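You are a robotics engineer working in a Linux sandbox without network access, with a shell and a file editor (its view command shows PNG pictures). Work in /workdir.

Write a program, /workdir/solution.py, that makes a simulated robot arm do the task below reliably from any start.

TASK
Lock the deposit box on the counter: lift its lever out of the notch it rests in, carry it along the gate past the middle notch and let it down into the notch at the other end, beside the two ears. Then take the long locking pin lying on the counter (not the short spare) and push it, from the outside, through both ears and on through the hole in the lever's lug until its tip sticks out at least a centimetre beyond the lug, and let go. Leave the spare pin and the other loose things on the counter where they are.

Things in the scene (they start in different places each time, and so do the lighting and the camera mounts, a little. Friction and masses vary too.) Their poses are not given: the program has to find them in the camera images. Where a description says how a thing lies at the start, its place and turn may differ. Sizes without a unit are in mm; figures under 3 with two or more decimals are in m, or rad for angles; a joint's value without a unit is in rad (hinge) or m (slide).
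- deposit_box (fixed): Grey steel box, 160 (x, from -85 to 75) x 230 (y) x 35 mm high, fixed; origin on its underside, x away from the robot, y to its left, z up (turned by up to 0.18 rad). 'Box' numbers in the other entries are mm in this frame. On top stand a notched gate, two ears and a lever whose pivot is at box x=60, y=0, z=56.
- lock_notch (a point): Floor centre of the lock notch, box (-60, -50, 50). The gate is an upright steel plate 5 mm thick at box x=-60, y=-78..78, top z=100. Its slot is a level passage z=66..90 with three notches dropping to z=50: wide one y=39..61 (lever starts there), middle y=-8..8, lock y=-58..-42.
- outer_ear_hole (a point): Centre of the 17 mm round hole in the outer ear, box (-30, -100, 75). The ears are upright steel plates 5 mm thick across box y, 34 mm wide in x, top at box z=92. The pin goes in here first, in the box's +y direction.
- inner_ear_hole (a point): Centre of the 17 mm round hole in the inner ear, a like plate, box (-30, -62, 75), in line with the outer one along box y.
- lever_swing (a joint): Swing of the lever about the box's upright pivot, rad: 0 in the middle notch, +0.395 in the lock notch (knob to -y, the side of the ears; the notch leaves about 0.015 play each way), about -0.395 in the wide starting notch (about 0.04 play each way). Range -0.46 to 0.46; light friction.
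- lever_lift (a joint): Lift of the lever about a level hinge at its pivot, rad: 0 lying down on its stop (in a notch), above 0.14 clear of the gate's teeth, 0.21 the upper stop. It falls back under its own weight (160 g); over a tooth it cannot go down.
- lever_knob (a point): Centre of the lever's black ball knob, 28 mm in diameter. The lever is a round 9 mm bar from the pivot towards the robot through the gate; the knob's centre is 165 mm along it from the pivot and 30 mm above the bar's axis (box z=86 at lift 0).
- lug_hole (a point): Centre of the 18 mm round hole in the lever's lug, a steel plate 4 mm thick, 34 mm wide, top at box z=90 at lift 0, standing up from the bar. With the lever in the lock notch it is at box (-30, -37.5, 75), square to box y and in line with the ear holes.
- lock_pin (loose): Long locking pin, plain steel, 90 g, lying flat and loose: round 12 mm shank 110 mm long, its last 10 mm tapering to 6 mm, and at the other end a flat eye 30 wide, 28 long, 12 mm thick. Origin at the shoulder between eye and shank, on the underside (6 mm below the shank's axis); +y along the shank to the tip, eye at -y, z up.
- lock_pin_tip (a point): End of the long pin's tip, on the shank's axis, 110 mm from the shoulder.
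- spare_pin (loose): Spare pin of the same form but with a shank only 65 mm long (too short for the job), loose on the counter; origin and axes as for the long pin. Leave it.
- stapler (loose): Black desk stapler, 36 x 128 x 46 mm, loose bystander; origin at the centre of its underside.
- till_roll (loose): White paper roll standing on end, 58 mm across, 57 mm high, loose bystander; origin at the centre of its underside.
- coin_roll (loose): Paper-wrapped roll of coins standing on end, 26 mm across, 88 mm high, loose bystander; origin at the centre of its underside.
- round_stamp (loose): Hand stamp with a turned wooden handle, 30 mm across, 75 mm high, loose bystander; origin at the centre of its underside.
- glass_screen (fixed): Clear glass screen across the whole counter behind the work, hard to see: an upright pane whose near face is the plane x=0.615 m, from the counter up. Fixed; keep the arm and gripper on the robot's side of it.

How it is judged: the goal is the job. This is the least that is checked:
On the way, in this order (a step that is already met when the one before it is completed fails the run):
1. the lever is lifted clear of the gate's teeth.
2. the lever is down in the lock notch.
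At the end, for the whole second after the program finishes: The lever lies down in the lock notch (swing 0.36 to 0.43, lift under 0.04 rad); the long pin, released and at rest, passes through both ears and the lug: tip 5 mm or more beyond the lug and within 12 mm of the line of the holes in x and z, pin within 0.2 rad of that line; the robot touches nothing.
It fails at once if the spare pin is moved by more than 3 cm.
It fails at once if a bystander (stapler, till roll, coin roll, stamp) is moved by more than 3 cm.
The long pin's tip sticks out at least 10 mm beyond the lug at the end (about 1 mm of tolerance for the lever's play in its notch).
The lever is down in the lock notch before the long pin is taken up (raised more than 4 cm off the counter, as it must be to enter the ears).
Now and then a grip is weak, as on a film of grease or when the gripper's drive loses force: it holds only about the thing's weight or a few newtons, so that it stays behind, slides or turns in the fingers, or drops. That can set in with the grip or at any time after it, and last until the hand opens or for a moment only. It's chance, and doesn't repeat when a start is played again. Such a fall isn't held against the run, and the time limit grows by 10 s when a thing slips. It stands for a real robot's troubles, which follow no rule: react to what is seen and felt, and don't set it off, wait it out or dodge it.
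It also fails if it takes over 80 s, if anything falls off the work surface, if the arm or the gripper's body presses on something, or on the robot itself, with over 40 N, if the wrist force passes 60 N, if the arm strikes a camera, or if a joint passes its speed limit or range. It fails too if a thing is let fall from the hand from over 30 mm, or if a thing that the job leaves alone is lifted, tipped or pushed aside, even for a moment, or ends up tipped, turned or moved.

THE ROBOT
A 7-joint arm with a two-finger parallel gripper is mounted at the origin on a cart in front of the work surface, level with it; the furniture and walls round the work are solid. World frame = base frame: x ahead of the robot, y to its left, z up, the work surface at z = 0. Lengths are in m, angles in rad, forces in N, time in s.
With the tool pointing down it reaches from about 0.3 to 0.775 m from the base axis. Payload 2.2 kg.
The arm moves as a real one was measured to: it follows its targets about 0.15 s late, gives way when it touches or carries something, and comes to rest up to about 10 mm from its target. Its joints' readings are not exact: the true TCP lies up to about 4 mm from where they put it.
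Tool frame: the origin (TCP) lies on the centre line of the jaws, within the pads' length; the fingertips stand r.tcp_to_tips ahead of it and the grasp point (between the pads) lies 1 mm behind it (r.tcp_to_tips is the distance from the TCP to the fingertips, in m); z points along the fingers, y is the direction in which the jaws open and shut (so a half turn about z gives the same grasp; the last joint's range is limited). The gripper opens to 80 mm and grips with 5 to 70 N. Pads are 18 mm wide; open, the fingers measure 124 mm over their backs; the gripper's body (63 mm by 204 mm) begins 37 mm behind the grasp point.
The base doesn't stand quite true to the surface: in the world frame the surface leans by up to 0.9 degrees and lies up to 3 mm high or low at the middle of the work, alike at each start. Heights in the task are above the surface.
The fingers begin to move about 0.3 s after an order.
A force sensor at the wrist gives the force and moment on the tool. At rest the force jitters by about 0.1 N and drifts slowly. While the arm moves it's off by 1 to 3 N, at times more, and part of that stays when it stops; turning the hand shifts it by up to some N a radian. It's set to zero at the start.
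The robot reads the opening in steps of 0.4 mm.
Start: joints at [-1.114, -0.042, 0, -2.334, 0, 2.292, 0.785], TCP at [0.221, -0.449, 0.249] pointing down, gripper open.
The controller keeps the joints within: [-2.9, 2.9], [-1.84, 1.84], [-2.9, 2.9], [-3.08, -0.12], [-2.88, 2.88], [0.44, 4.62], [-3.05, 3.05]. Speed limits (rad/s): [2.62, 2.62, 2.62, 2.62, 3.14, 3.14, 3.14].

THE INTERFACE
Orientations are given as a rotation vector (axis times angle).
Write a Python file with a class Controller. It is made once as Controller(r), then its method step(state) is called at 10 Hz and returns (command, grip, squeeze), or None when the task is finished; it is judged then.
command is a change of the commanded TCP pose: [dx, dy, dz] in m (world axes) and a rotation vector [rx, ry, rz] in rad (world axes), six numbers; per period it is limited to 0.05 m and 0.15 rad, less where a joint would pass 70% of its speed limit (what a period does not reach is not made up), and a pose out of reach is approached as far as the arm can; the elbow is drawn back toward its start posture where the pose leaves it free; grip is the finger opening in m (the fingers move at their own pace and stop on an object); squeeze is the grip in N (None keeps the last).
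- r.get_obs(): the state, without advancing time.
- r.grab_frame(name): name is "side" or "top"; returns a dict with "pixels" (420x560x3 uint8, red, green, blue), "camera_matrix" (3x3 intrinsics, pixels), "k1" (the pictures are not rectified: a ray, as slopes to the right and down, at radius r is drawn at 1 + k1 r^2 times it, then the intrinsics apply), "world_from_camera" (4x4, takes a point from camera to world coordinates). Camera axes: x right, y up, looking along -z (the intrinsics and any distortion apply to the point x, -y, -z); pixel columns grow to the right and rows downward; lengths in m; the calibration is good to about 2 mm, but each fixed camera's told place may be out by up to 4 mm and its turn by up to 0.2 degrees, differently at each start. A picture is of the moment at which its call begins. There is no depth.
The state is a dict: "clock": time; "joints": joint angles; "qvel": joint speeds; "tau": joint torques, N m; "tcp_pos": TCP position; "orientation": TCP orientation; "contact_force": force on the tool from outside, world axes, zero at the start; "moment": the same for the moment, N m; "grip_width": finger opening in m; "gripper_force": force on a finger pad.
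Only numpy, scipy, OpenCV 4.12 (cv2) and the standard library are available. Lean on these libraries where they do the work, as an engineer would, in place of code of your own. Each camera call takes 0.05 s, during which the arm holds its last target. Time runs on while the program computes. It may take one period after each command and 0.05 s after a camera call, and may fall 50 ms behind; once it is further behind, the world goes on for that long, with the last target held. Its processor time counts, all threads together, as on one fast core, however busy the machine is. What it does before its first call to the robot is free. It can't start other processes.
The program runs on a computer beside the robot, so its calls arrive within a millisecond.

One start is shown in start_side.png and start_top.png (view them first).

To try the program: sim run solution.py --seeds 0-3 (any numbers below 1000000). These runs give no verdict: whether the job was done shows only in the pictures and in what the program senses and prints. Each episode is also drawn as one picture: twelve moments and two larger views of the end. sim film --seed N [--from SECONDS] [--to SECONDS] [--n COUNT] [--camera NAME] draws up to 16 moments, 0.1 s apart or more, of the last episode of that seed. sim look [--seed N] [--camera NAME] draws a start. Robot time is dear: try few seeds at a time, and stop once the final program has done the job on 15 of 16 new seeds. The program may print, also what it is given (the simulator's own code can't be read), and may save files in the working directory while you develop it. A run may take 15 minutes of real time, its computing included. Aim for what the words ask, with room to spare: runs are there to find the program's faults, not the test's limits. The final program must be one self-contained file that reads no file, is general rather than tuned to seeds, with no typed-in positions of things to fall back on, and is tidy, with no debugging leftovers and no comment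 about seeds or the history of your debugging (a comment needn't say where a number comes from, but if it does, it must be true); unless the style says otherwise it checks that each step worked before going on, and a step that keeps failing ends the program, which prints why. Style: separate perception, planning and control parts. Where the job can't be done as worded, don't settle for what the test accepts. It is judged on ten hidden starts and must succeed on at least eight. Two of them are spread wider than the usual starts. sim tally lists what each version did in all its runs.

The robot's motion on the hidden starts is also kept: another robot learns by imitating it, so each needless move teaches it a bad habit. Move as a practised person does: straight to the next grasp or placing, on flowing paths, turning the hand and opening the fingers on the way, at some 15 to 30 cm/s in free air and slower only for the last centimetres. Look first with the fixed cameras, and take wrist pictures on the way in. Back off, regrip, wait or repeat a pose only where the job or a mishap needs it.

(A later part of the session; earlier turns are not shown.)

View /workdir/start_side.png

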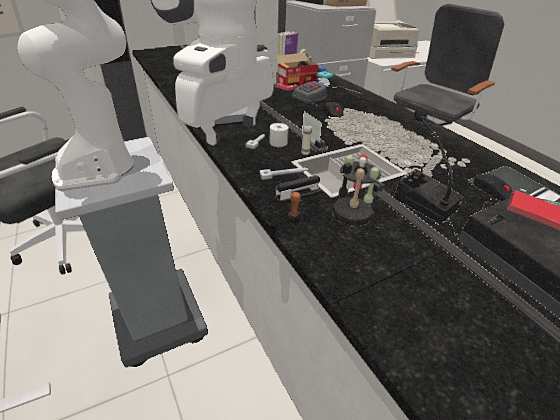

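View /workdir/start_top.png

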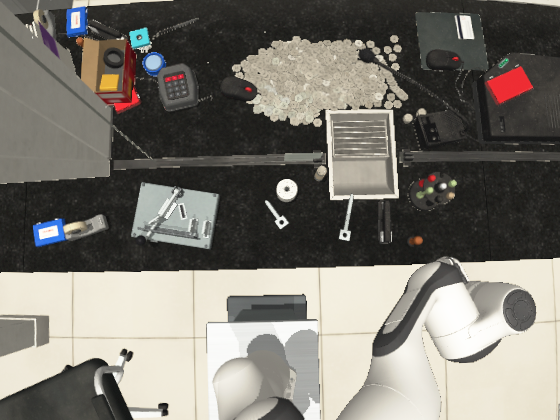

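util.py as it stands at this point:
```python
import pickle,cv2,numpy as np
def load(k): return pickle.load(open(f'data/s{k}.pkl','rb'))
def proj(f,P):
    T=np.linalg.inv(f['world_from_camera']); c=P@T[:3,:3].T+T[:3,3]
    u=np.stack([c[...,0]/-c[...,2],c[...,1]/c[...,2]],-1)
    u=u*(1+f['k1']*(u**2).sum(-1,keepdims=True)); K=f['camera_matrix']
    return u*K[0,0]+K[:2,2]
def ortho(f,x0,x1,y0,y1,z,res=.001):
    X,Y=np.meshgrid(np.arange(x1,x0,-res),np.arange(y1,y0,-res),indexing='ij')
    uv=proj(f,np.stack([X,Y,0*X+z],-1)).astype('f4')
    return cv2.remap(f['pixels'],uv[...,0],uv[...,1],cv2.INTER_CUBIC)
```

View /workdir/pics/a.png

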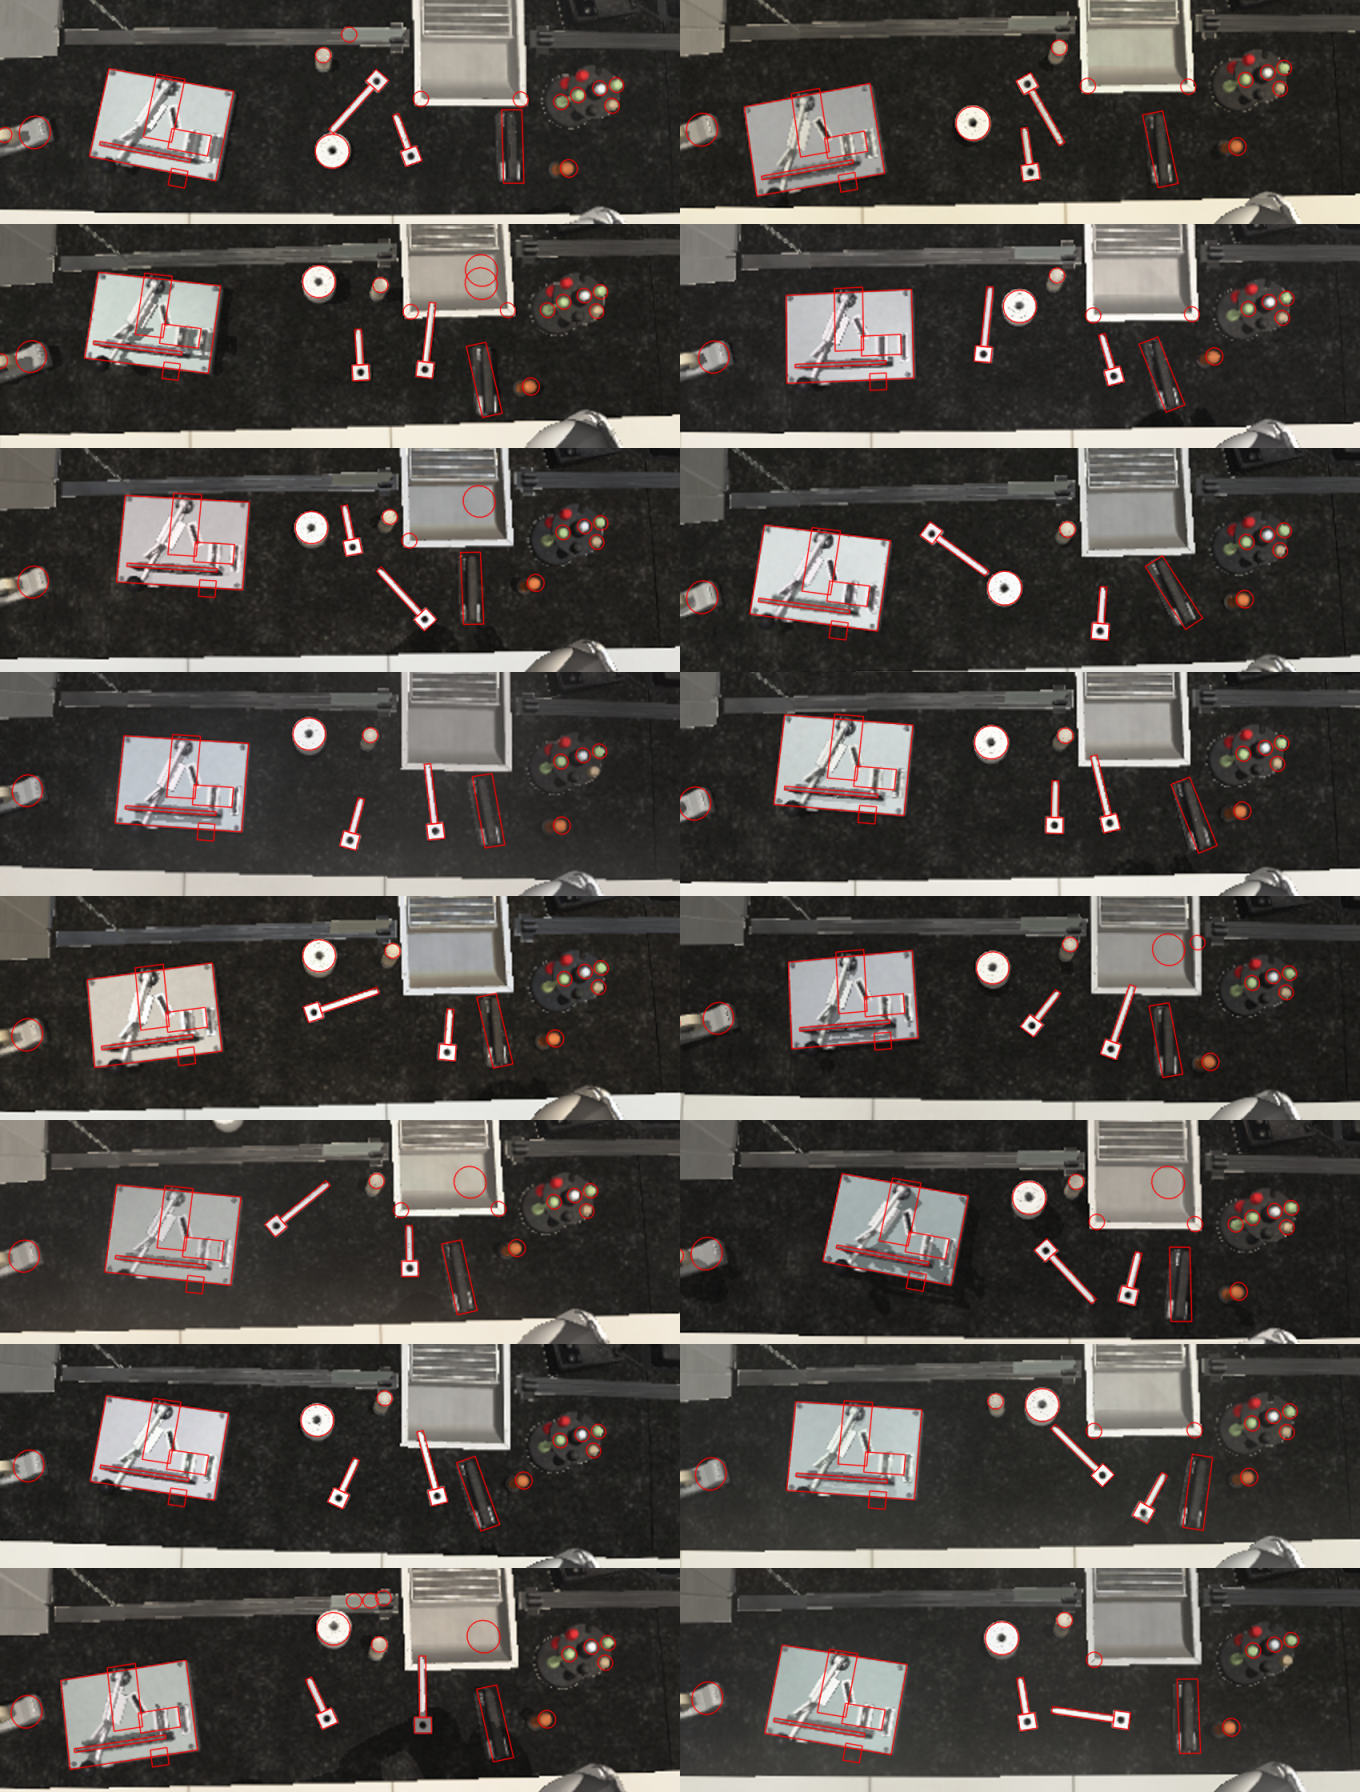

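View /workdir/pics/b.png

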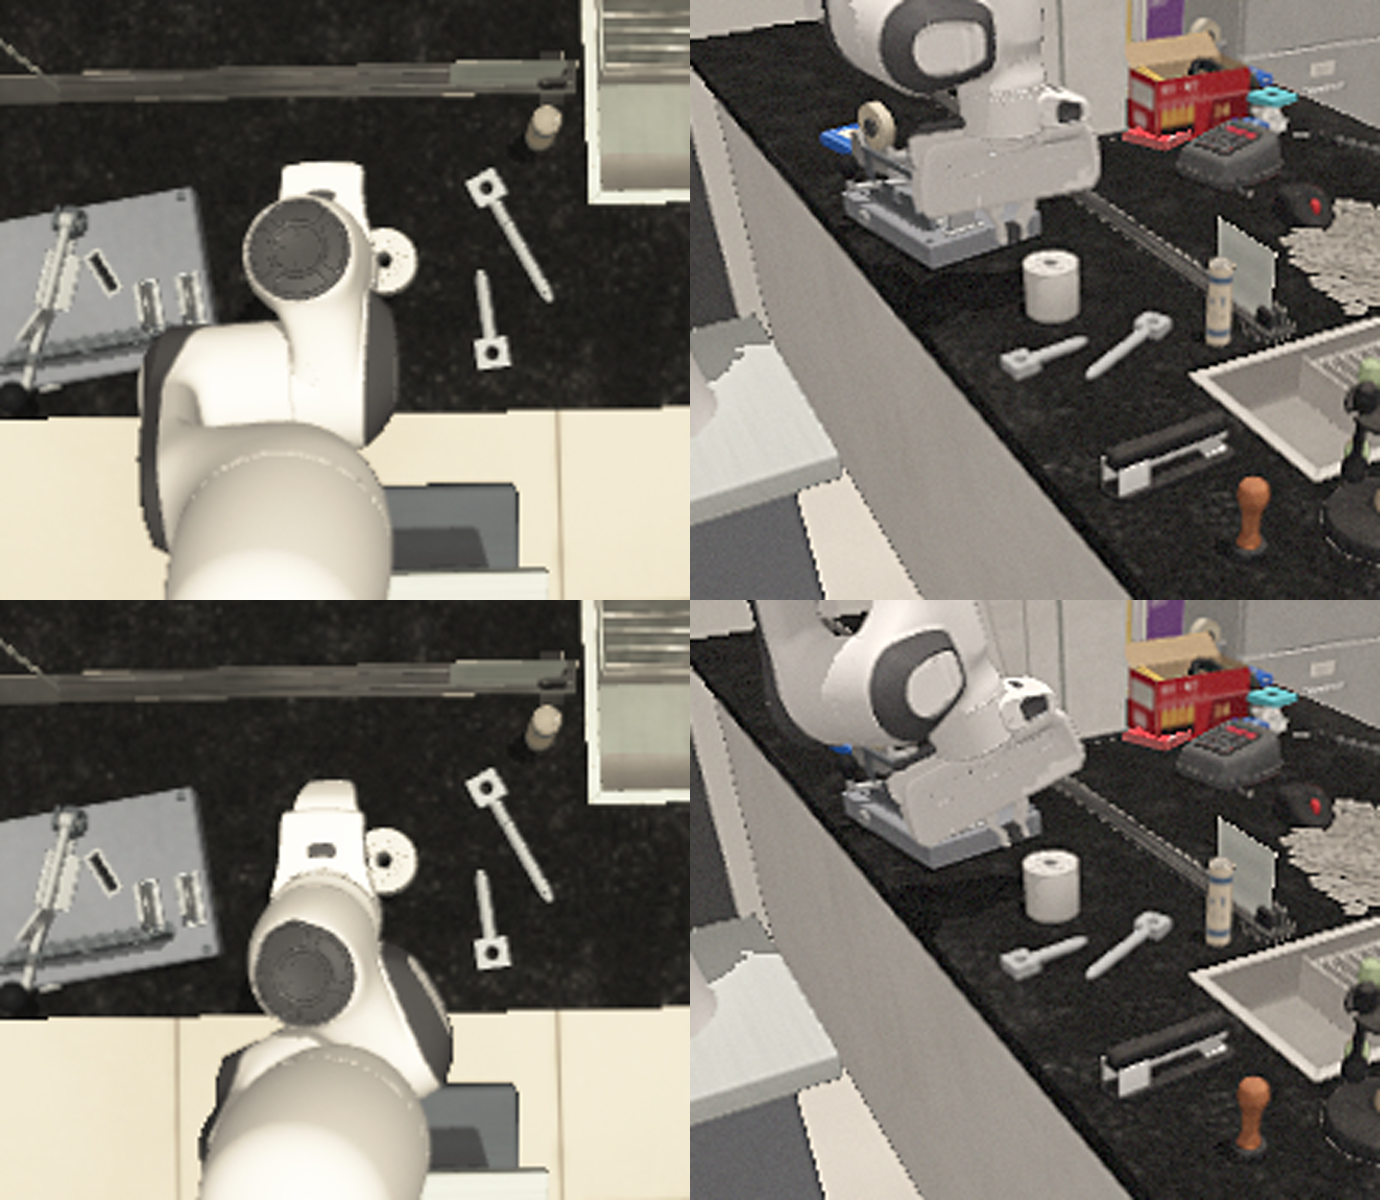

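```bash
cd /workdir; cat > idf.py <<'E'
from util import *
from scipy.spatial.transform import Rotation as R
np.set_printoptions(precision=1,suppress=True,linewidth=200)
DH=[(0,.333,0),(0,0,-1),(0,.316,1),(.0825,0,1),(-.0825,.384,-1),(0,0,1),(.088,0,1)]
def fk(q):
    T=np.eye(4);Z=[];O=[]
    for (a,d,al),t in zip(DH,q):
        ca,sa=np.cos(al*np.pi/2),np.sin(al*np.pi/2);c,s=np.cos(t),np.sin(t)
        T=T@np.array([[c,-s,0,a],[s*ca,c*ca,-sa,-sa*d],[s*sa,c*sa,ca,ca*d],[0,0,0,1]]);Z.append(T[:3,2]);O.append(T[:3,3])
    p=T[:3,3]+T[:3,2]*(.107+.1034+.001);Z=np.array(Z)
    return p,T[:3,:3]@R.from_rotvec([0,0,-np.pi/4]).as_matrix(),np.vstack([np.cross(Z,p-np.array(O)).T,Z.T])
if __name__=='__main__':
  log,fr=pickle.load(open('data/e0.pkl','rb'))
  for i in (0,40,100,195):
    st=log[i][0];p,M,J=fk(st['joints']);print((p-st['tcp_pos'])*1000,(R.from_matrix(M)*R.from_rotvec(st['orientation']).inv()).as_rotvec()*1000,st['joints'])
  for st,p,q in log[:100]:
    _,_,J=fk(st['joints']); e=np.r_[p-st['tcp_pos'],(R.from_rotvec(q)*R.from_rotvec(st['orientation']).inv()).as_rotvec()]
    idx=[0,1,3,4,5,6]
    print('%.1f'%st['clock'],np.linalg.solve(J[:,idx],e)*1000,st['qvel']*100,st['joints'][2].round(3))
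E
python3 idf.py
```

```text
[-0.   0.  -0.2] [ 0. -0.  0.] [-1.1 -0.   0.  -2.3  0.   2.3  0.8]
[-0.   0.  -0.2] [ 0. -0.  0.] [-0.6  0.4  0.  -2.7 -0.1  3.   0.3]
[ 0.  -0.  -0.2] [-0.  0.  0.] [-0.   0.4  0.1 -2.2 -0.1  2.6  0.9]
[ 0.1 -0.  -0.2] [-0.  0.  0.] [ 0.2  0.1 -0.2 -2.8 -0.6  3.2 -0.3]
0.0 [ 0.  0. -0. -0. -0.  0.] [-0.3 -0.   0.3  0.3  0.2  0.2  0.1] 0.0
0.1 [  7.3  -5.4 -11.3  -0.    6.  -11.4] [-0.1  0.1 -0.2 -0.3 -0.1 -0.1  0. ] 0.0
0.2 [ 25.9 -20.2 -40.4   0.1  22.6 -42.9] [ 2.1 -0.2  3.5 -5.5 -0.2 -0.  -3.9] 0.002
0.3 [ 45.1 -41.5 -76.3   0.6  47.8 -78.7] [ 10.3  -0.3  10.8 -16.   -0.1   0.2 -19.5] 0.009
0.4 [  59.   -62.9 -108.3    2.2   75.2 -111. ] [ 19.5  -5.2  17.4 -30.6   0.1  11.6 -32.9] 0.023
0.5 [  69.2  -75.6 -127.2    5.6   91.7 -137.3] [ 27.4 -13.4  21.3 -45.   -0.2  24.8 -44.5] 0.042
0.6 [  77.9  -77.1 -131.9   11.1  100.4 -155.3] [ 33.8 -18.4  23.7 -53.6   0.3  32.1 -53.6] 0.065
0.7 [  85.4  -69.1 -125.    17.4  103.5 -164.3] [ 39.4 -18.8  25.1 -55.9   2.8  37.  -59.2] 0.089
0.8 [  89.9  -54.9 -109.7   20.4  101.7 -164. ] [ 44.3 -15.   25.7 -52.6   6.6  40.  -61.8] 0.115
0.9 [  89.7  -38.5  -89.8   20.9   95.9 -155.8] [ 46.1  -7.2  24.8 -44.4   7.5  40.5 -59.8] 0.14
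1.0 [  83.2  -23.5  -69.    20.    86.7 -141.6] [ 45.6  -0.1  22.2 -34.3   6.1  38.9 -54.3] 0.164
1.1 [  69.9   -9.8  -48.6   18.4   75.6 -122.6] [ 41.9   0.2  18.4 -26.7   4.   32.1 -47.3] 0.184
1.2 [  49.7    1.8  -30.1   17.5   63.1 -100.1] [ 35.1  -0.2  12.7 -19.1   1.2  24.8 -37.8] 0.2
1.3 [ 22.8   7.2 -15.5  18.2  48.4 -74.8] [ 25.5   0.    5.  -11.4  -0.1  16.5 -27.5] 0.209
1.4 [  2.1  21.1  -8.4  14.2  50.7 -49.1] [ 10.9   0.1   0.5  -5.3   0.    9.3 -18.6] 0.21
1.5 [ -4.2  55.2  -7.5   1.8  79.7 -26.3] [ -0.2   5.4  -0.3  -4.5   0.5  13.6 -10.1] 0.21
1.6 [ -6.2  96.2  -5.  -18.1 114.4  -5.8] [-0.2 22.5 -2.  -7.7  0.  31.9 -2.4] 0.209
1.7 [ -9.5 131.4   3.4 -46.2 139.5  15. ] [ 0.4 44.7 -3.5 -7.8 -5.8 51.3 -0.3] 0.206
1.8 [-14.  153.   14.7 -75.2 149.8  45.6] [  1.3  64.5  -9.9  -1.6 -22.9  63.2   0.7] 0.2
1.9 [ -18.6  158.6   27.4 -104.5  143.2   78.5] [  6.2  74.4 -17.9   0.4 -37.5  70.7  18.5] 0.186
2.0 [ -23.8  148.    39.3 -131.7  121.8  104.5] [ 14.2  75.8 -25.1   9.3 -40.7  63.9  26.3] 0.164
2.1 [ -26.3  119.    41.2 -146.    92.3  118.1] [ 20.   68.9 -27.8  15.7 -30.1  50.8  21.8] 0.137
2.2 [ -22.3   72.3   31.9 -132.4   57.2  109.8] [ 20.2  53.2 -23.4  16.4 -14.8  35.6  11.5] 0.111
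2.3 [ -15.7   28.5   17.7 -104.5   29.7   89.6] [ 14.1  30.6 -14.2  12.7  -2.   17.8   2.9] 0.092
2.4 [-12.4   9.3   7.9 -87.3  20.1  76.8] [ 7.4  7.7 -6.2  6.   0.2  3.1 -0.1] 0.082
2.5 [-11.2   7.4   4.1 -77.   19.8  69.2] [ 4.  -0.2 -2.8  2.3 -0.1  0.6  0.1] 0.078
2.6 [-10.5   7.2   2.9 -71.   20.   64.8] [ 2.5 -0.1 -2.2 -0.2 -0.1  0.3 -0. ] 0.075
2.7 [ -9.6   7.1   2.8 -66.1  20.1  61.2] [ 2.   0.1 -2.1  0.1 -0.2 -0.4 -0.2] 0.073
2.8 [-10.2  12.6   4.3 -67.9  24.2  62.6] [ 2.1  0.1 -2.1  0.3 -0.1  0.  -0.2] 0.071
2.9 [-10.5  18.    5.7 -68.2  28.2  63. ] [ 2.9 -0.  -3.  -0.4 -0.2 -0.1  0.4] 0.069
3.0 [-10.5  23.4   7.2 -66.7  32.3  62. ] [ 3.7  0.1 -3.2 -0.   0.1 -0.1 -0.3] 0.066
3.1 [-10.4  28.4   8.6 -64.7  36.   60.6] [ 3.8  1.  -3.2 -0.3  0.4  1.2 -0. ] 0.062
3.2 [-10.5  31.4  10.1 -63.5  37.6  59.8] [ 3.5  3.6 -3.6  0.1 -0.2  3.5  0.2] 0.059
3.3 [-10.7  32.4  11.6 -63.1  37.2  59.7] [ 3.3  5.2 -2.8 -0.3 -0.2  4.8  0.1] 0.056
3.4 [-10.7  32.6  13.3 -63.2  35.7  60. ] [ 3.2  5.  -3.   0.   0.   5.6  0.2] 0.053
3.5 [-10.9  32.9  14.6 -63.5  34.5  60.5] [ 2.7  4.7 -3.1  0.7 -0.1  4.8  0.1] 0.05
3.6 [-10.9  33.3  15.1 -63.6  34.2  60.7] [ 2.7  4.9 -2.4  1.4 -0.2  4.1  0. ] 0.047
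3.7 [-11.1  33.5  15.1 -63.7  34.3  61. ] [ 2.5  5.3 -2.2  1.5  0.1  3.5 -0. ] 0.045
3.8 [-11.5  33.7  15.2 -65.1  34.4  61.5] [ 2.4  5.2 -2.3  1.5  1.3  3.7  0.2] 0.043
3.9 [-12.2  33.7  15.3 -67.9  34.4  62.4] [ 2.5  5.3 -1.9  1.5  2.   3.8 -0.1] 0.041
4.0 [-13.1  35.5  16.  -70.7  35.1  63.3] [ 2.2  0.  -1.3  0.2  1.6  0.1 -0.1] 0.039
4.1 [-12.3  35.3  15.9 -66.3  35.3  58.5] [ 2.1 -0.1 -1.4  0.2  2.3  0.1  0.2] 0.037
4.2 [-11.7  35.3  15.7 -62.9  35.4  54.3] [ 1.9 -0.2 -1.1 -0.   2.2 -0.3 -0.1] 0.036
4.3 [-11.4  35.2  15.6 -61.1  35.5  51.5] [ 1.2 -0.1 -0.8 -0.   2.1 -0.  -0. ] 0.035
4.4 [ -5.3  11.6   8.1 -34.   19.7  29.2] [ 0.6 -0.2 -0.7  0.   2.5  0.  -0.3] 0.034
4.5 [  9.9 -50.1 -11.4  31.8 -22.3 -22.9] [ 0.7 -0.9  0.   0.   2.9  0.9 -0.2] 0.034
4.6 [  30.2 -130.9  -39.9  118.2  -82.3  -91.6] [  0.1 -16.2   0.1   0.8   6.    0.4  -1.9] 0.034
4.7 [  41.9 -195.4  -63.8  168.2 -140.3 -131.6] [  0.  -51.6   4.7   0.   14.9 -39.4  -8.9] 0.036
4.8 [  30.6 -219.2  -73.5  132.3 -162.  -107.1] [ -0.8 -85.9  11.1  -3.6  25.1 -77.8 -14.5] 0.044
4.9 [  16.3 -200.4  -65.5   85.4 -153.8  -74.2] [  -1.4 -104.2   10.3   -8.7   26.3  -94.1  -17. ] 0.056
5.0 [   7.7 -149.9  -46.8   52.7 -122.1  -50.3] [  0.  -99.    4.2 -10.9  18.6 -88.2 -13.8] 0.063
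5.1 [  3.7 -80.7 -28.2  32.8 -71.1 -34.6] [  0.1 -75.3   1.4 -11.7  10.  -63.6  -8.4] 0.065
5.2 [ 11.9 -20.8 -11.4  22.7 -27.8 -16.6] [  0.  -40.2   1.1 -11.6   3.4 -28.5  -2.5] 0.066
5.3 [ 35.2   7.9   6.2  19.1 -16.1  12. ] [-0.1 -5.8  7.1 -6.   1.6 -1.5  0. ] 0.069
5.4 [ 62.8  18.7  21.8  15.5 -18.5  53.1] [ 5.3  1.6 15.8  0.2  5.4  0.5  3.6] 0.081
5.5 [ 83.3  34.1  40.4   9.9 -22.1  88.8] [18.6  3.4 22.8  5.9  2.9 -0.1 30.6] 0.1
5.6 [ 91.7  52.   58.5   4.4 -27.4 109. ] [28.3 10.  27.2 16.5  0.2  0.3 49.6] 0.125
5.7 [ 92.3  68.4  75.3  -4.3 -34.9 121.3] [32.4 18.9 28.4 25.8 -0.2  0.3 58.5] 0.154
5.8 [ 89.1  81.7  90.9 -18.  -42.3 130.9] [33.5 27.1 27.3 35.1 -0.2 -4.6 61.8] 0.182
5.9 [ 83.1  91.6 104.3 -36.3 -48.3 138.6] [34.7 33.9 24.7 43.6  0.  -7.9 62.3] 0.208
6.0 [ 74.6  98.2 114.5 -56.9 -53.3 143.6] [ 35.9  39.   20.   50.3  -5.  -11.4  62.3] 0.23
6.1 [ 65.3 101.  120.7 -67.3 -57.9 140.1] [ 36.6  42.1  13.7  55.5 -15.7 -14.5  63.8] 0.247
6.2 [ 56.   99.2 122.1 -68.3 -61.6 128.6] [ 36.4  43.3   7.4  57.6 -18.1 -16.1  59.1] 0.258
6.3 [ 46.5  92.3 117.6 -64.4 -63.4 112.6] [ 35.1  42.4   1.9  56.7 -16.7 -17.5  50.6] 0.262
6.4 [ 36.2  80.4 106.  -57.8 -61.9  94.1] [ 30.2  38.9  -0.2  52.5 -13.3 -17.3  40.5] 0.263
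6.5 [ 23.9  63.5  86.7 -51.2 -56.6  74.6] [ 23.4  32.8  -0.2  44.6  -9.1 -15.8  29.8] 0.263
6.6 [  9.9  42.   59.5 -44.3 -47.1  54.3] [ 16.9  23.9  -2.4  32.3  -4.5 -13.   18.2] 0.262
6.7 [  0.6  32.4  34.5 -42.9 -27.6  42.8] [12.1 14.  -8.5 16.8 -0.8 -6.6  5.5] 0.256
6.8 [ -0.5  46.1  23.2 -50.2   0.9  45.6] [  8.5   9.1 -11.6   3.   -0.6  -0.1  -0.1] 0.246
6.9 [  0.9  70.   20.7 -59.7  38.4  53. ] [  9.3  16.5 -12.6   0.   -4.2   0.1   1.4] 0.234
7.0 [  0.6  91.1  21.2 -67.9  76.3  58.8] [ 12.4  30.2 -14.2   0.1  -8.   17.4   6. ] 0.221
7.1 [ -1.3 102.6  26.4 -75.   90.1  63.3] [ 14.3  44.2 -16.2   0.1 -10.8  38.6   7.8] 0.206
7.2 [ -2.6 103.4  34.8 -79.4  86.   66.5] [ 14.9  51.6 -17.9   3.8 -11.   44.5   7.1] 0.189
7.3 [ -2.7  93.3  39.9 -79.3  73.   67.2] [ 14.4  51.9 -17.8   9.8  -8.7  41.4   5.8] 0.171
7.4 [ -1.8  73.4  38.5 -73.7  55.6  64.3] [ 13.2  45.4 -15.4  12.7  -5.1  32.9   3.3] 0.154
7.5 [ -0.2  44.   30.2 -62.4  34.9  56.9] [ 11.4  33.1 -12.1  12.5  -1.1  22.2   0.7] 0.141
7.6 [  1.   18.1  19.3 -50.5  19.4  48.9] [ 8.7 16.6 -8.3  9.6  0.2  9.1  0. ] 0.13
7.7 [  1.3   9.1  12.1 -42.2  15.9  43.2] [ 5.9  1.4 -5.   4.1  0.1  0.1 -0.2] 0.124
7.8 [  1.1   8.8   8.4 -36.6  16.2  39.2] [ 4.2  0.2 -3.5  3.3  0.1 -0.1  0. ] 0.12
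7.9 [  1.2   8.5   6.9 -31.7  16.5  35.8] [ 3.8  0.2 -3.7  0.4  0.4 -0.3 -0.4] 0.116
8.0 [  1.5   8.2   6.8 -26.7  16.7  32.3] [ 3.7  0.1 -3.9  0.1  0.1 -0.  -0. ] 0.112
8.1 [  1.7  11.8   7.8 -23.6  19.5  30.2] [ 3.5  0.  -3.4  0.  -0.2  0.1  0.1] 0.109
8.2 [  1.8  15.4   8.9 -20.3  22.4  27.8] [ 4.1  0.  -3.9  0.1 -0.1  0.1  0.1] 0.105
8.3 [  1.9  18.9  10.  -16.5  25.2  25.2] [ 4.   0.1 -4.1  0.1  0.  -0.1 -0.3] 0.101
8.4 [  2.   21.9  11.1 -12.7  28.1  22.6] [ 4.1  1.4 -3.8  0.   0.1  0.2 -0.1] 0.097
8.5 [ 2.  23.5 12.2 -9.2 29.9 20.2] [ 3.6  2.8 -3.7 -0.1 -0.1  2.6 -0. ] 0.094
8.6 [ 2.2 23.9 13.4 -7.  29.6 17.9] [ 3.5  3.7 -3.7 -0.1  2.   3.8  0. ] 0.09
8.7 [ 2.2 24.  14.7 -5.9 28.5 15.7] [ 3.5  3.4 -3.2  0.   2.4  3.9  0.3] 0.087
8.8 [ 2.2 24.5 15.9 -5.4 27.6 13.5] [ 3.6  2.9 -3.3  0.1  2.5  3.3 -0.1] 0.084
8.9 [ 2.2 25.2 17.1 -5.  27.  11.3] [ 3.4  3.1 -3.2  0.3  2.7  3.1  0. ] 0.081
9.0 [ 2.1 25.9 17.7 -4.6 26.9  9.3] [ 3.6  3.1 -2.7  0.7  2.6  2.9 -0. ] 0.078
9.1 [ 2.  29.2 18.8 -5.  29.1  7.9] [ 2.3 -0.8 -1.7 -0.2  2.2 -0.3  0.2] 0.075
9.2 [ 2.  29.1 18.7 -4.3 29.2  5.8] [ 2.1 -0.1 -2.1 -0.1  2.4  0.1  0.2] 0.073
9.3 [ 2.  29.1 18.6 -3.7 29.3  3.8] [ 2.3  0.1 -1.9  0.1  2.1 -0.1 -0.2] 0.072
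9.4 [ 2.  29.1 18.6 -3.1 29.5  1.8] [ 2.2 -0.3 -2.   0.1  2.4 -0.1  0. ] 0.07
9.5 [ 2.8 13.1 13.2  2.7 19.  -3.7] [ 2.4 -0.2 -1.6  0.3  2.6  0.4 -0.5] 0.068
9.6 [  4.9 -28.9  -1.   15.1  -8.7 -13.8] [ 1.5 -0.6 -1.1  1.   3.5  1.5 -0.3] 0.066
9.7 [  7.  -84.8 -25.4  29.3 -48.4 -26.1] [  0.6 -10.7  -0.2   5.7   4.9   0.1  -2.3] 0.066
9.8 [   9.3 -126.7  -44.4   42.2  -92.1  -36. ] [  0.3 -37.8  -0.2  -0.1   6.4 -18.8  -5. ] 0.066
9.9 [  10.5 -138.7  -52.5   48.2 -107.3  -40.2] [  1.  -60.2  -0.2  -0.9   8.8 -52.7  -6.1] 0.066
```

```bash
cd /workdir; cat > idf2.py <<'E'
from idf import *
from scipy.optimize import least_squares
log,fr=pickle.load(open('data/e0.pkl','rb'))
q0=np.array([-1.114,-0.042,0,-2.334,0,2.292,0.785])
Q=np.array([l[0]['joints'] for l in log]);V=np.array([l[0]['qvel'] for l in log]);F=np.array([l[0]['contact_force'] for l in log])
def cmds(g):
    q=Q[0].copy();out=[]
    for st,p,r in log:
        for it in range(4):
            P,M,J=fk(q); P=P-M[:,2]*.0002
            e=np.r_[p-P,(R.from_rotvec(r)*R.from_matrix(M).inv()).as_rotvec()]
            Ji=np.linalg.pinv(J); q=q+Ji@e
            if it==0: q=q+g*(np.eye(7)-Ji@J)@(q0-q)
        out.append(q)
    return np.array(out)
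for g in (.02,.04,.05,.06,.08,.1,.15,.2):
    C=cmds(g);E=C-Q;print(g,np.sqrt((E[:,2]**2).mean()).round(4))
g=min(np.arange(.02,.2,.01),key=lambda g:((cmds(g)-Q)[:,2]**2).mean())
C=cmds(g);E=C-Q;A=np.gradient(V,.1,axis=0);print(g)
for j in range(7):
    m=(abs(V[:,j])>.015)&(abs(F[:,2])<4)
    X=np.c_[V[m,j],np.sign(V[m,j]),A[m,j],np.ones(m.sum())];w=np.linalg.lstsq(X,E[m,j],rcond=None)[0]
    print(j,m.sum(),w*1000,(X@w-E[m,j]).std()*1000)
for i in range(20,60): print(i,E[i]*1000,V[i]*100)
E
python3 idf2.py
```

```text
0.02 0.3936
0.04 0.351
0.05 0.345
0.06 0.3429
0.08 0.3434
0.1 0.3455
0.15 0.3501
0.2 0.3531
0.06999999999999999
0 118 [  -9.6  184.4   45.8 -412. ] 182.68678191140143
1 140 [184.   25.   19.3   4.4] 18.415193762851995
2 106 [-453.7   71.8   23.6  232.5] 164.60082637556465
3 123 [194.1  18.2  22.9  14.2] 31.92798249331649
4 86 [ 521.7    7.7  -33.9 -129. ] 284.9435188262365
5 121 [139.4  27.3  19.4 -12.9] 32.805654262728815
6 102 [324.3  57.4 -25.9  94.1] 202.5933497910933
20 [ -25.8  148.8  -11.2   49.9 -192.8  109.7  152.4] [ 14.2  75.8 -25.1   9.3 -40.7  63.9  26.3]
21 [ -21.6  118.7  -13.9   49.4 -192.1   82.7  155.7] [ 20.   68.9 -27.8  15.7 -30.1  50.8  21.8]
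22 [ -35.7   73.2    2.5   37.7 -185.    50.3  151.3] [ 20.2  53.2 -23.4  16.4 -14.8  35.6  11.5]
23 [ -57.    31.2   24.1   23.  -183.2   23.3  149.2] [ 14.1  30.6 -14.2  12.7  -2.   17.8   2.9]
24 [ -71.4   12.9   36.4   13.8 -188.7   13.   152.7] [ 7.4  7.7 -6.2  6.   0.2  3.1 -0.1]
25 [ -80.4   11.5   43.    10.6 -194.1   12.1  156.7] [ 4.  -0.2 -2.8  2.3 -0.1  0.6  0.1]
26 [ -86.9   11.7   47.7    9.8 -199.2   11.7  160.5] [ 2.5 -0.1 -2.2 -0.2 -0.1  0.3 -0. ]
27 [ -92.3   11.9   51.8   10.  -203.9   11.3  164.1] [ 2.   0.1 -2.1  0.1 -0.2 -0.4 -0.2]
28 [ -93.1   17.5   50.9   12.  -211.3   14.9  169.8] [ 2.1  0.1 -2.1  0.3 -0.1  0.  -0.2]
29 [ -94.2   23.    50.3   14.  -218.2   18.5  175.4] [ 2.9 -0.  -3.  -0.4 -0.2 -0.1  0.4]
30 [ -95.9   28.5   50.2   15.9 -224.7   22.1  180.6] [ 3.7  0.1 -3.2 -0.   0.1 -0.1 -0.3]
31 [ -97.6   33.6   50.1   17.9 -230.9   25.3  185.5] [ 3.8  1.  -3.2 -0.3  0.4  1.2 -0. ]
32 [ -99.    36.7   49.9   19.9 -236.7   26.5  190.2] [ 3.5  3.6 -3.6  0.1 -0.2  3.5  0.2]
33 [ -99.9   37.7   49.5   21.8 -242.1   25.6  194.6] [ 3.3  5.2 -2.8 -0.3 -0.2  4.8  0.1]
34 [-100.3   37.9   48.8   23.8 -247.2   23.9  198.8] [ 3.2  5.  -3.   0.   0.   5.6  0.2]
35 [-100.3   38.2   47.8   25.5 -251.9   22.4  202.8] [ 2.7  4.7 -3.1  0.7 -0.1  4.8  0.1]
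36 [-100.1   38.5   46.6   26.3 -256.3   21.9  206.4] [ 2.7  4.9 -2.4  1.4 -0.2  4.1  0. ]
37 [ -99.6   38.8   45.2   26.6 -260.3   21.8  209.9] [ 2.5  5.3 -2.2  1.5  0.1  3.5 -0. ]
38 [ -99.    38.9   43.5   27.  -264.9   21.7  213.1] [ 2.4  5.2 -2.3  1.5  1.3  3.7  0.2]
39 [ -98.3   38.8   41.5   27.4 -270.2   21.6  216.1] [ 2.5  5.3 -1.9  1.5  2.   3.8 -0.1]
40 [ -97.4   40.5   39.4   28.4 -275.2   22.1  218.9] [ 2.2  0.  -1.3  0.2  1.6  0.1 -0.1]
41 [-100.1   40.5   41.2   28.5 -278.3   22.   219.7] [ 2.1 -0.1 -1.4  0.2  2.3  0.1  0.2]
42 [-102.5   40.6   42.7   28.6 -281.4   22.   220.5] [ 1.9 -0.2 -1.1 -0.   2.2 -0.3 -0.1]
43 [-104.5   40.6   43.8   28.6 -284.4   21.9  221.2] [ 1.2 -0.1 -0.8 -0.   2.1 -0.  -0. ]
44 [-124.1   18.1   64.1   20.8 -279.5    5.5  214.1] [ 0.6 -0.2 -0.7  0.   2.5  0.  -0.3]
45 [-177.5  -40.7  122.5    1.5 -254.6  -38.3  189.4] [ 0.7 -0.9  0.   0.   2.9  0.9 -0.2]
46 [-257.8 -118.1  217.1  -24.5 -193.3 -101.3  137.5] [  0.1 -16.2   0.1   0.8   6.    0.4  -1.9]
47 [-338.1 -183.   322.4  -45.8  -88.4 -160.    57.8] [  0.  -51.6   4.7   0.   14.9 -39.4  -8.9]
48 [-379.6 -214.4  386.6  -56.2   24.4 -179.5  -26.3] [ -0.8 -85.9  11.1  -3.6  25.1 -77.8 -14.5]
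49 [-373.8 -204.1  391.4  -51.7   94.1 -168.   -78.4] [  -1.4 -104.2   10.3   -8.7   26.3  -94.1  -17. ]
50 [-352.6 -158.3  372.1  -38.7  117.  -131.5  -95.2] [  0.  -99.    4.2 -10.9  18.6 -88.2 -13.8]
51 [-335.4  -90.3  354.   -25.3  113.4  -75.9  -91.7] [  0.1 -75.3   1.4 -11.7  10.  -63.6  -8.4]
52 [-319.   -29.6  345.9  -10.4  103.   -30.   -73.6] [  0.  -40.2   1.1 -11.6   3.4 -28.5  -2.5]
53 [-297.2    0.1  346.1    7.6   95.4  -17.7  -42.5] [-0.1 -5.8  7.1 -6.   1.6 -1.5  0. ]
54 [-273.    12.7  346.6   24.6   83.3  -19.8    3.6] [ 5.3  1.6 15.8  0.2  5.4  0.5  3.6]
55 [-257.2   30.2  347.    45.    64.8  -23.3   46.8] [18.6  3.4 22.8  5.9  2.9 -0.1 30.6]
56 [-252.2   50.3  345.7   64.    42.   -28.8   77.8] [28.3 10.  27.2 16.5  0.2  0.3 49.6]
57 [-253.    69.6  342.5   81.2   11.9  -36.6  104.3] [32.4 18.9 28.4 25.8 -0.2  0.3 58.5]
58 [-254.7   87.1  337.2   97.3  -26.8  -45.4  131.1] [33.5 27.1 27.3 35.1 -0.2 -4.6 61.8]
59 [-254.7  102.4  328.7  111.4  -71.6  -53.8  157.6] [34.7 33.9 24.7 43.6  0.  -7.9 62.3]
```

```bash
cd /workdir; cat > idf3.py <<'E'
from idf import *
from scipy.linalg import null_space
log,fr=pickle.load(open('data/e0.pkl','rb'))
V=np.array([l[0]['qvel'] for l in log]);A=np.gradient(V,.1,axis=0)
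XX=[];YY=[];W=np.diag([1,1,1,.3,.3,.3])
for (st,p,q),v,a in zip(log,V,A):
    if abs(st['contact_force'][2])>4: continue
    J=W@fk(st['joints'])[2]; e=W@np.r_[p-st['tcp_pos'],(R.from_rotvec(q)*R.from_rotvec(st['orientation']).inv()).as_rotvec()]
    stuck=abs(v)<.012
    N=null_space(J[:,stuck].T).T if stuck.any() else np.eye(6)
    XX.append(N@np.hstack([J*v,J*np.sign(v),J*a]));YY.append(N@e)
X=np.vstack(XX);Y=np.concatenate(YY);w=np.linalg.lstsq(X,Y,rcond=None)[0]
print(w.reshape(3,7)*1000,(X@w-Y).std()*1000)
E
python3 idf3.py
```

```text
[[119.9 159.5 138.2 168.  181.6 174.3 185.4]
 [  6.7  18.1   4.7  11.5  16.3  21.9  20.5]
 [  8.6  17.8   9.7  17.9   4.7  21.8   5.9]] 3.1699926895279162
```

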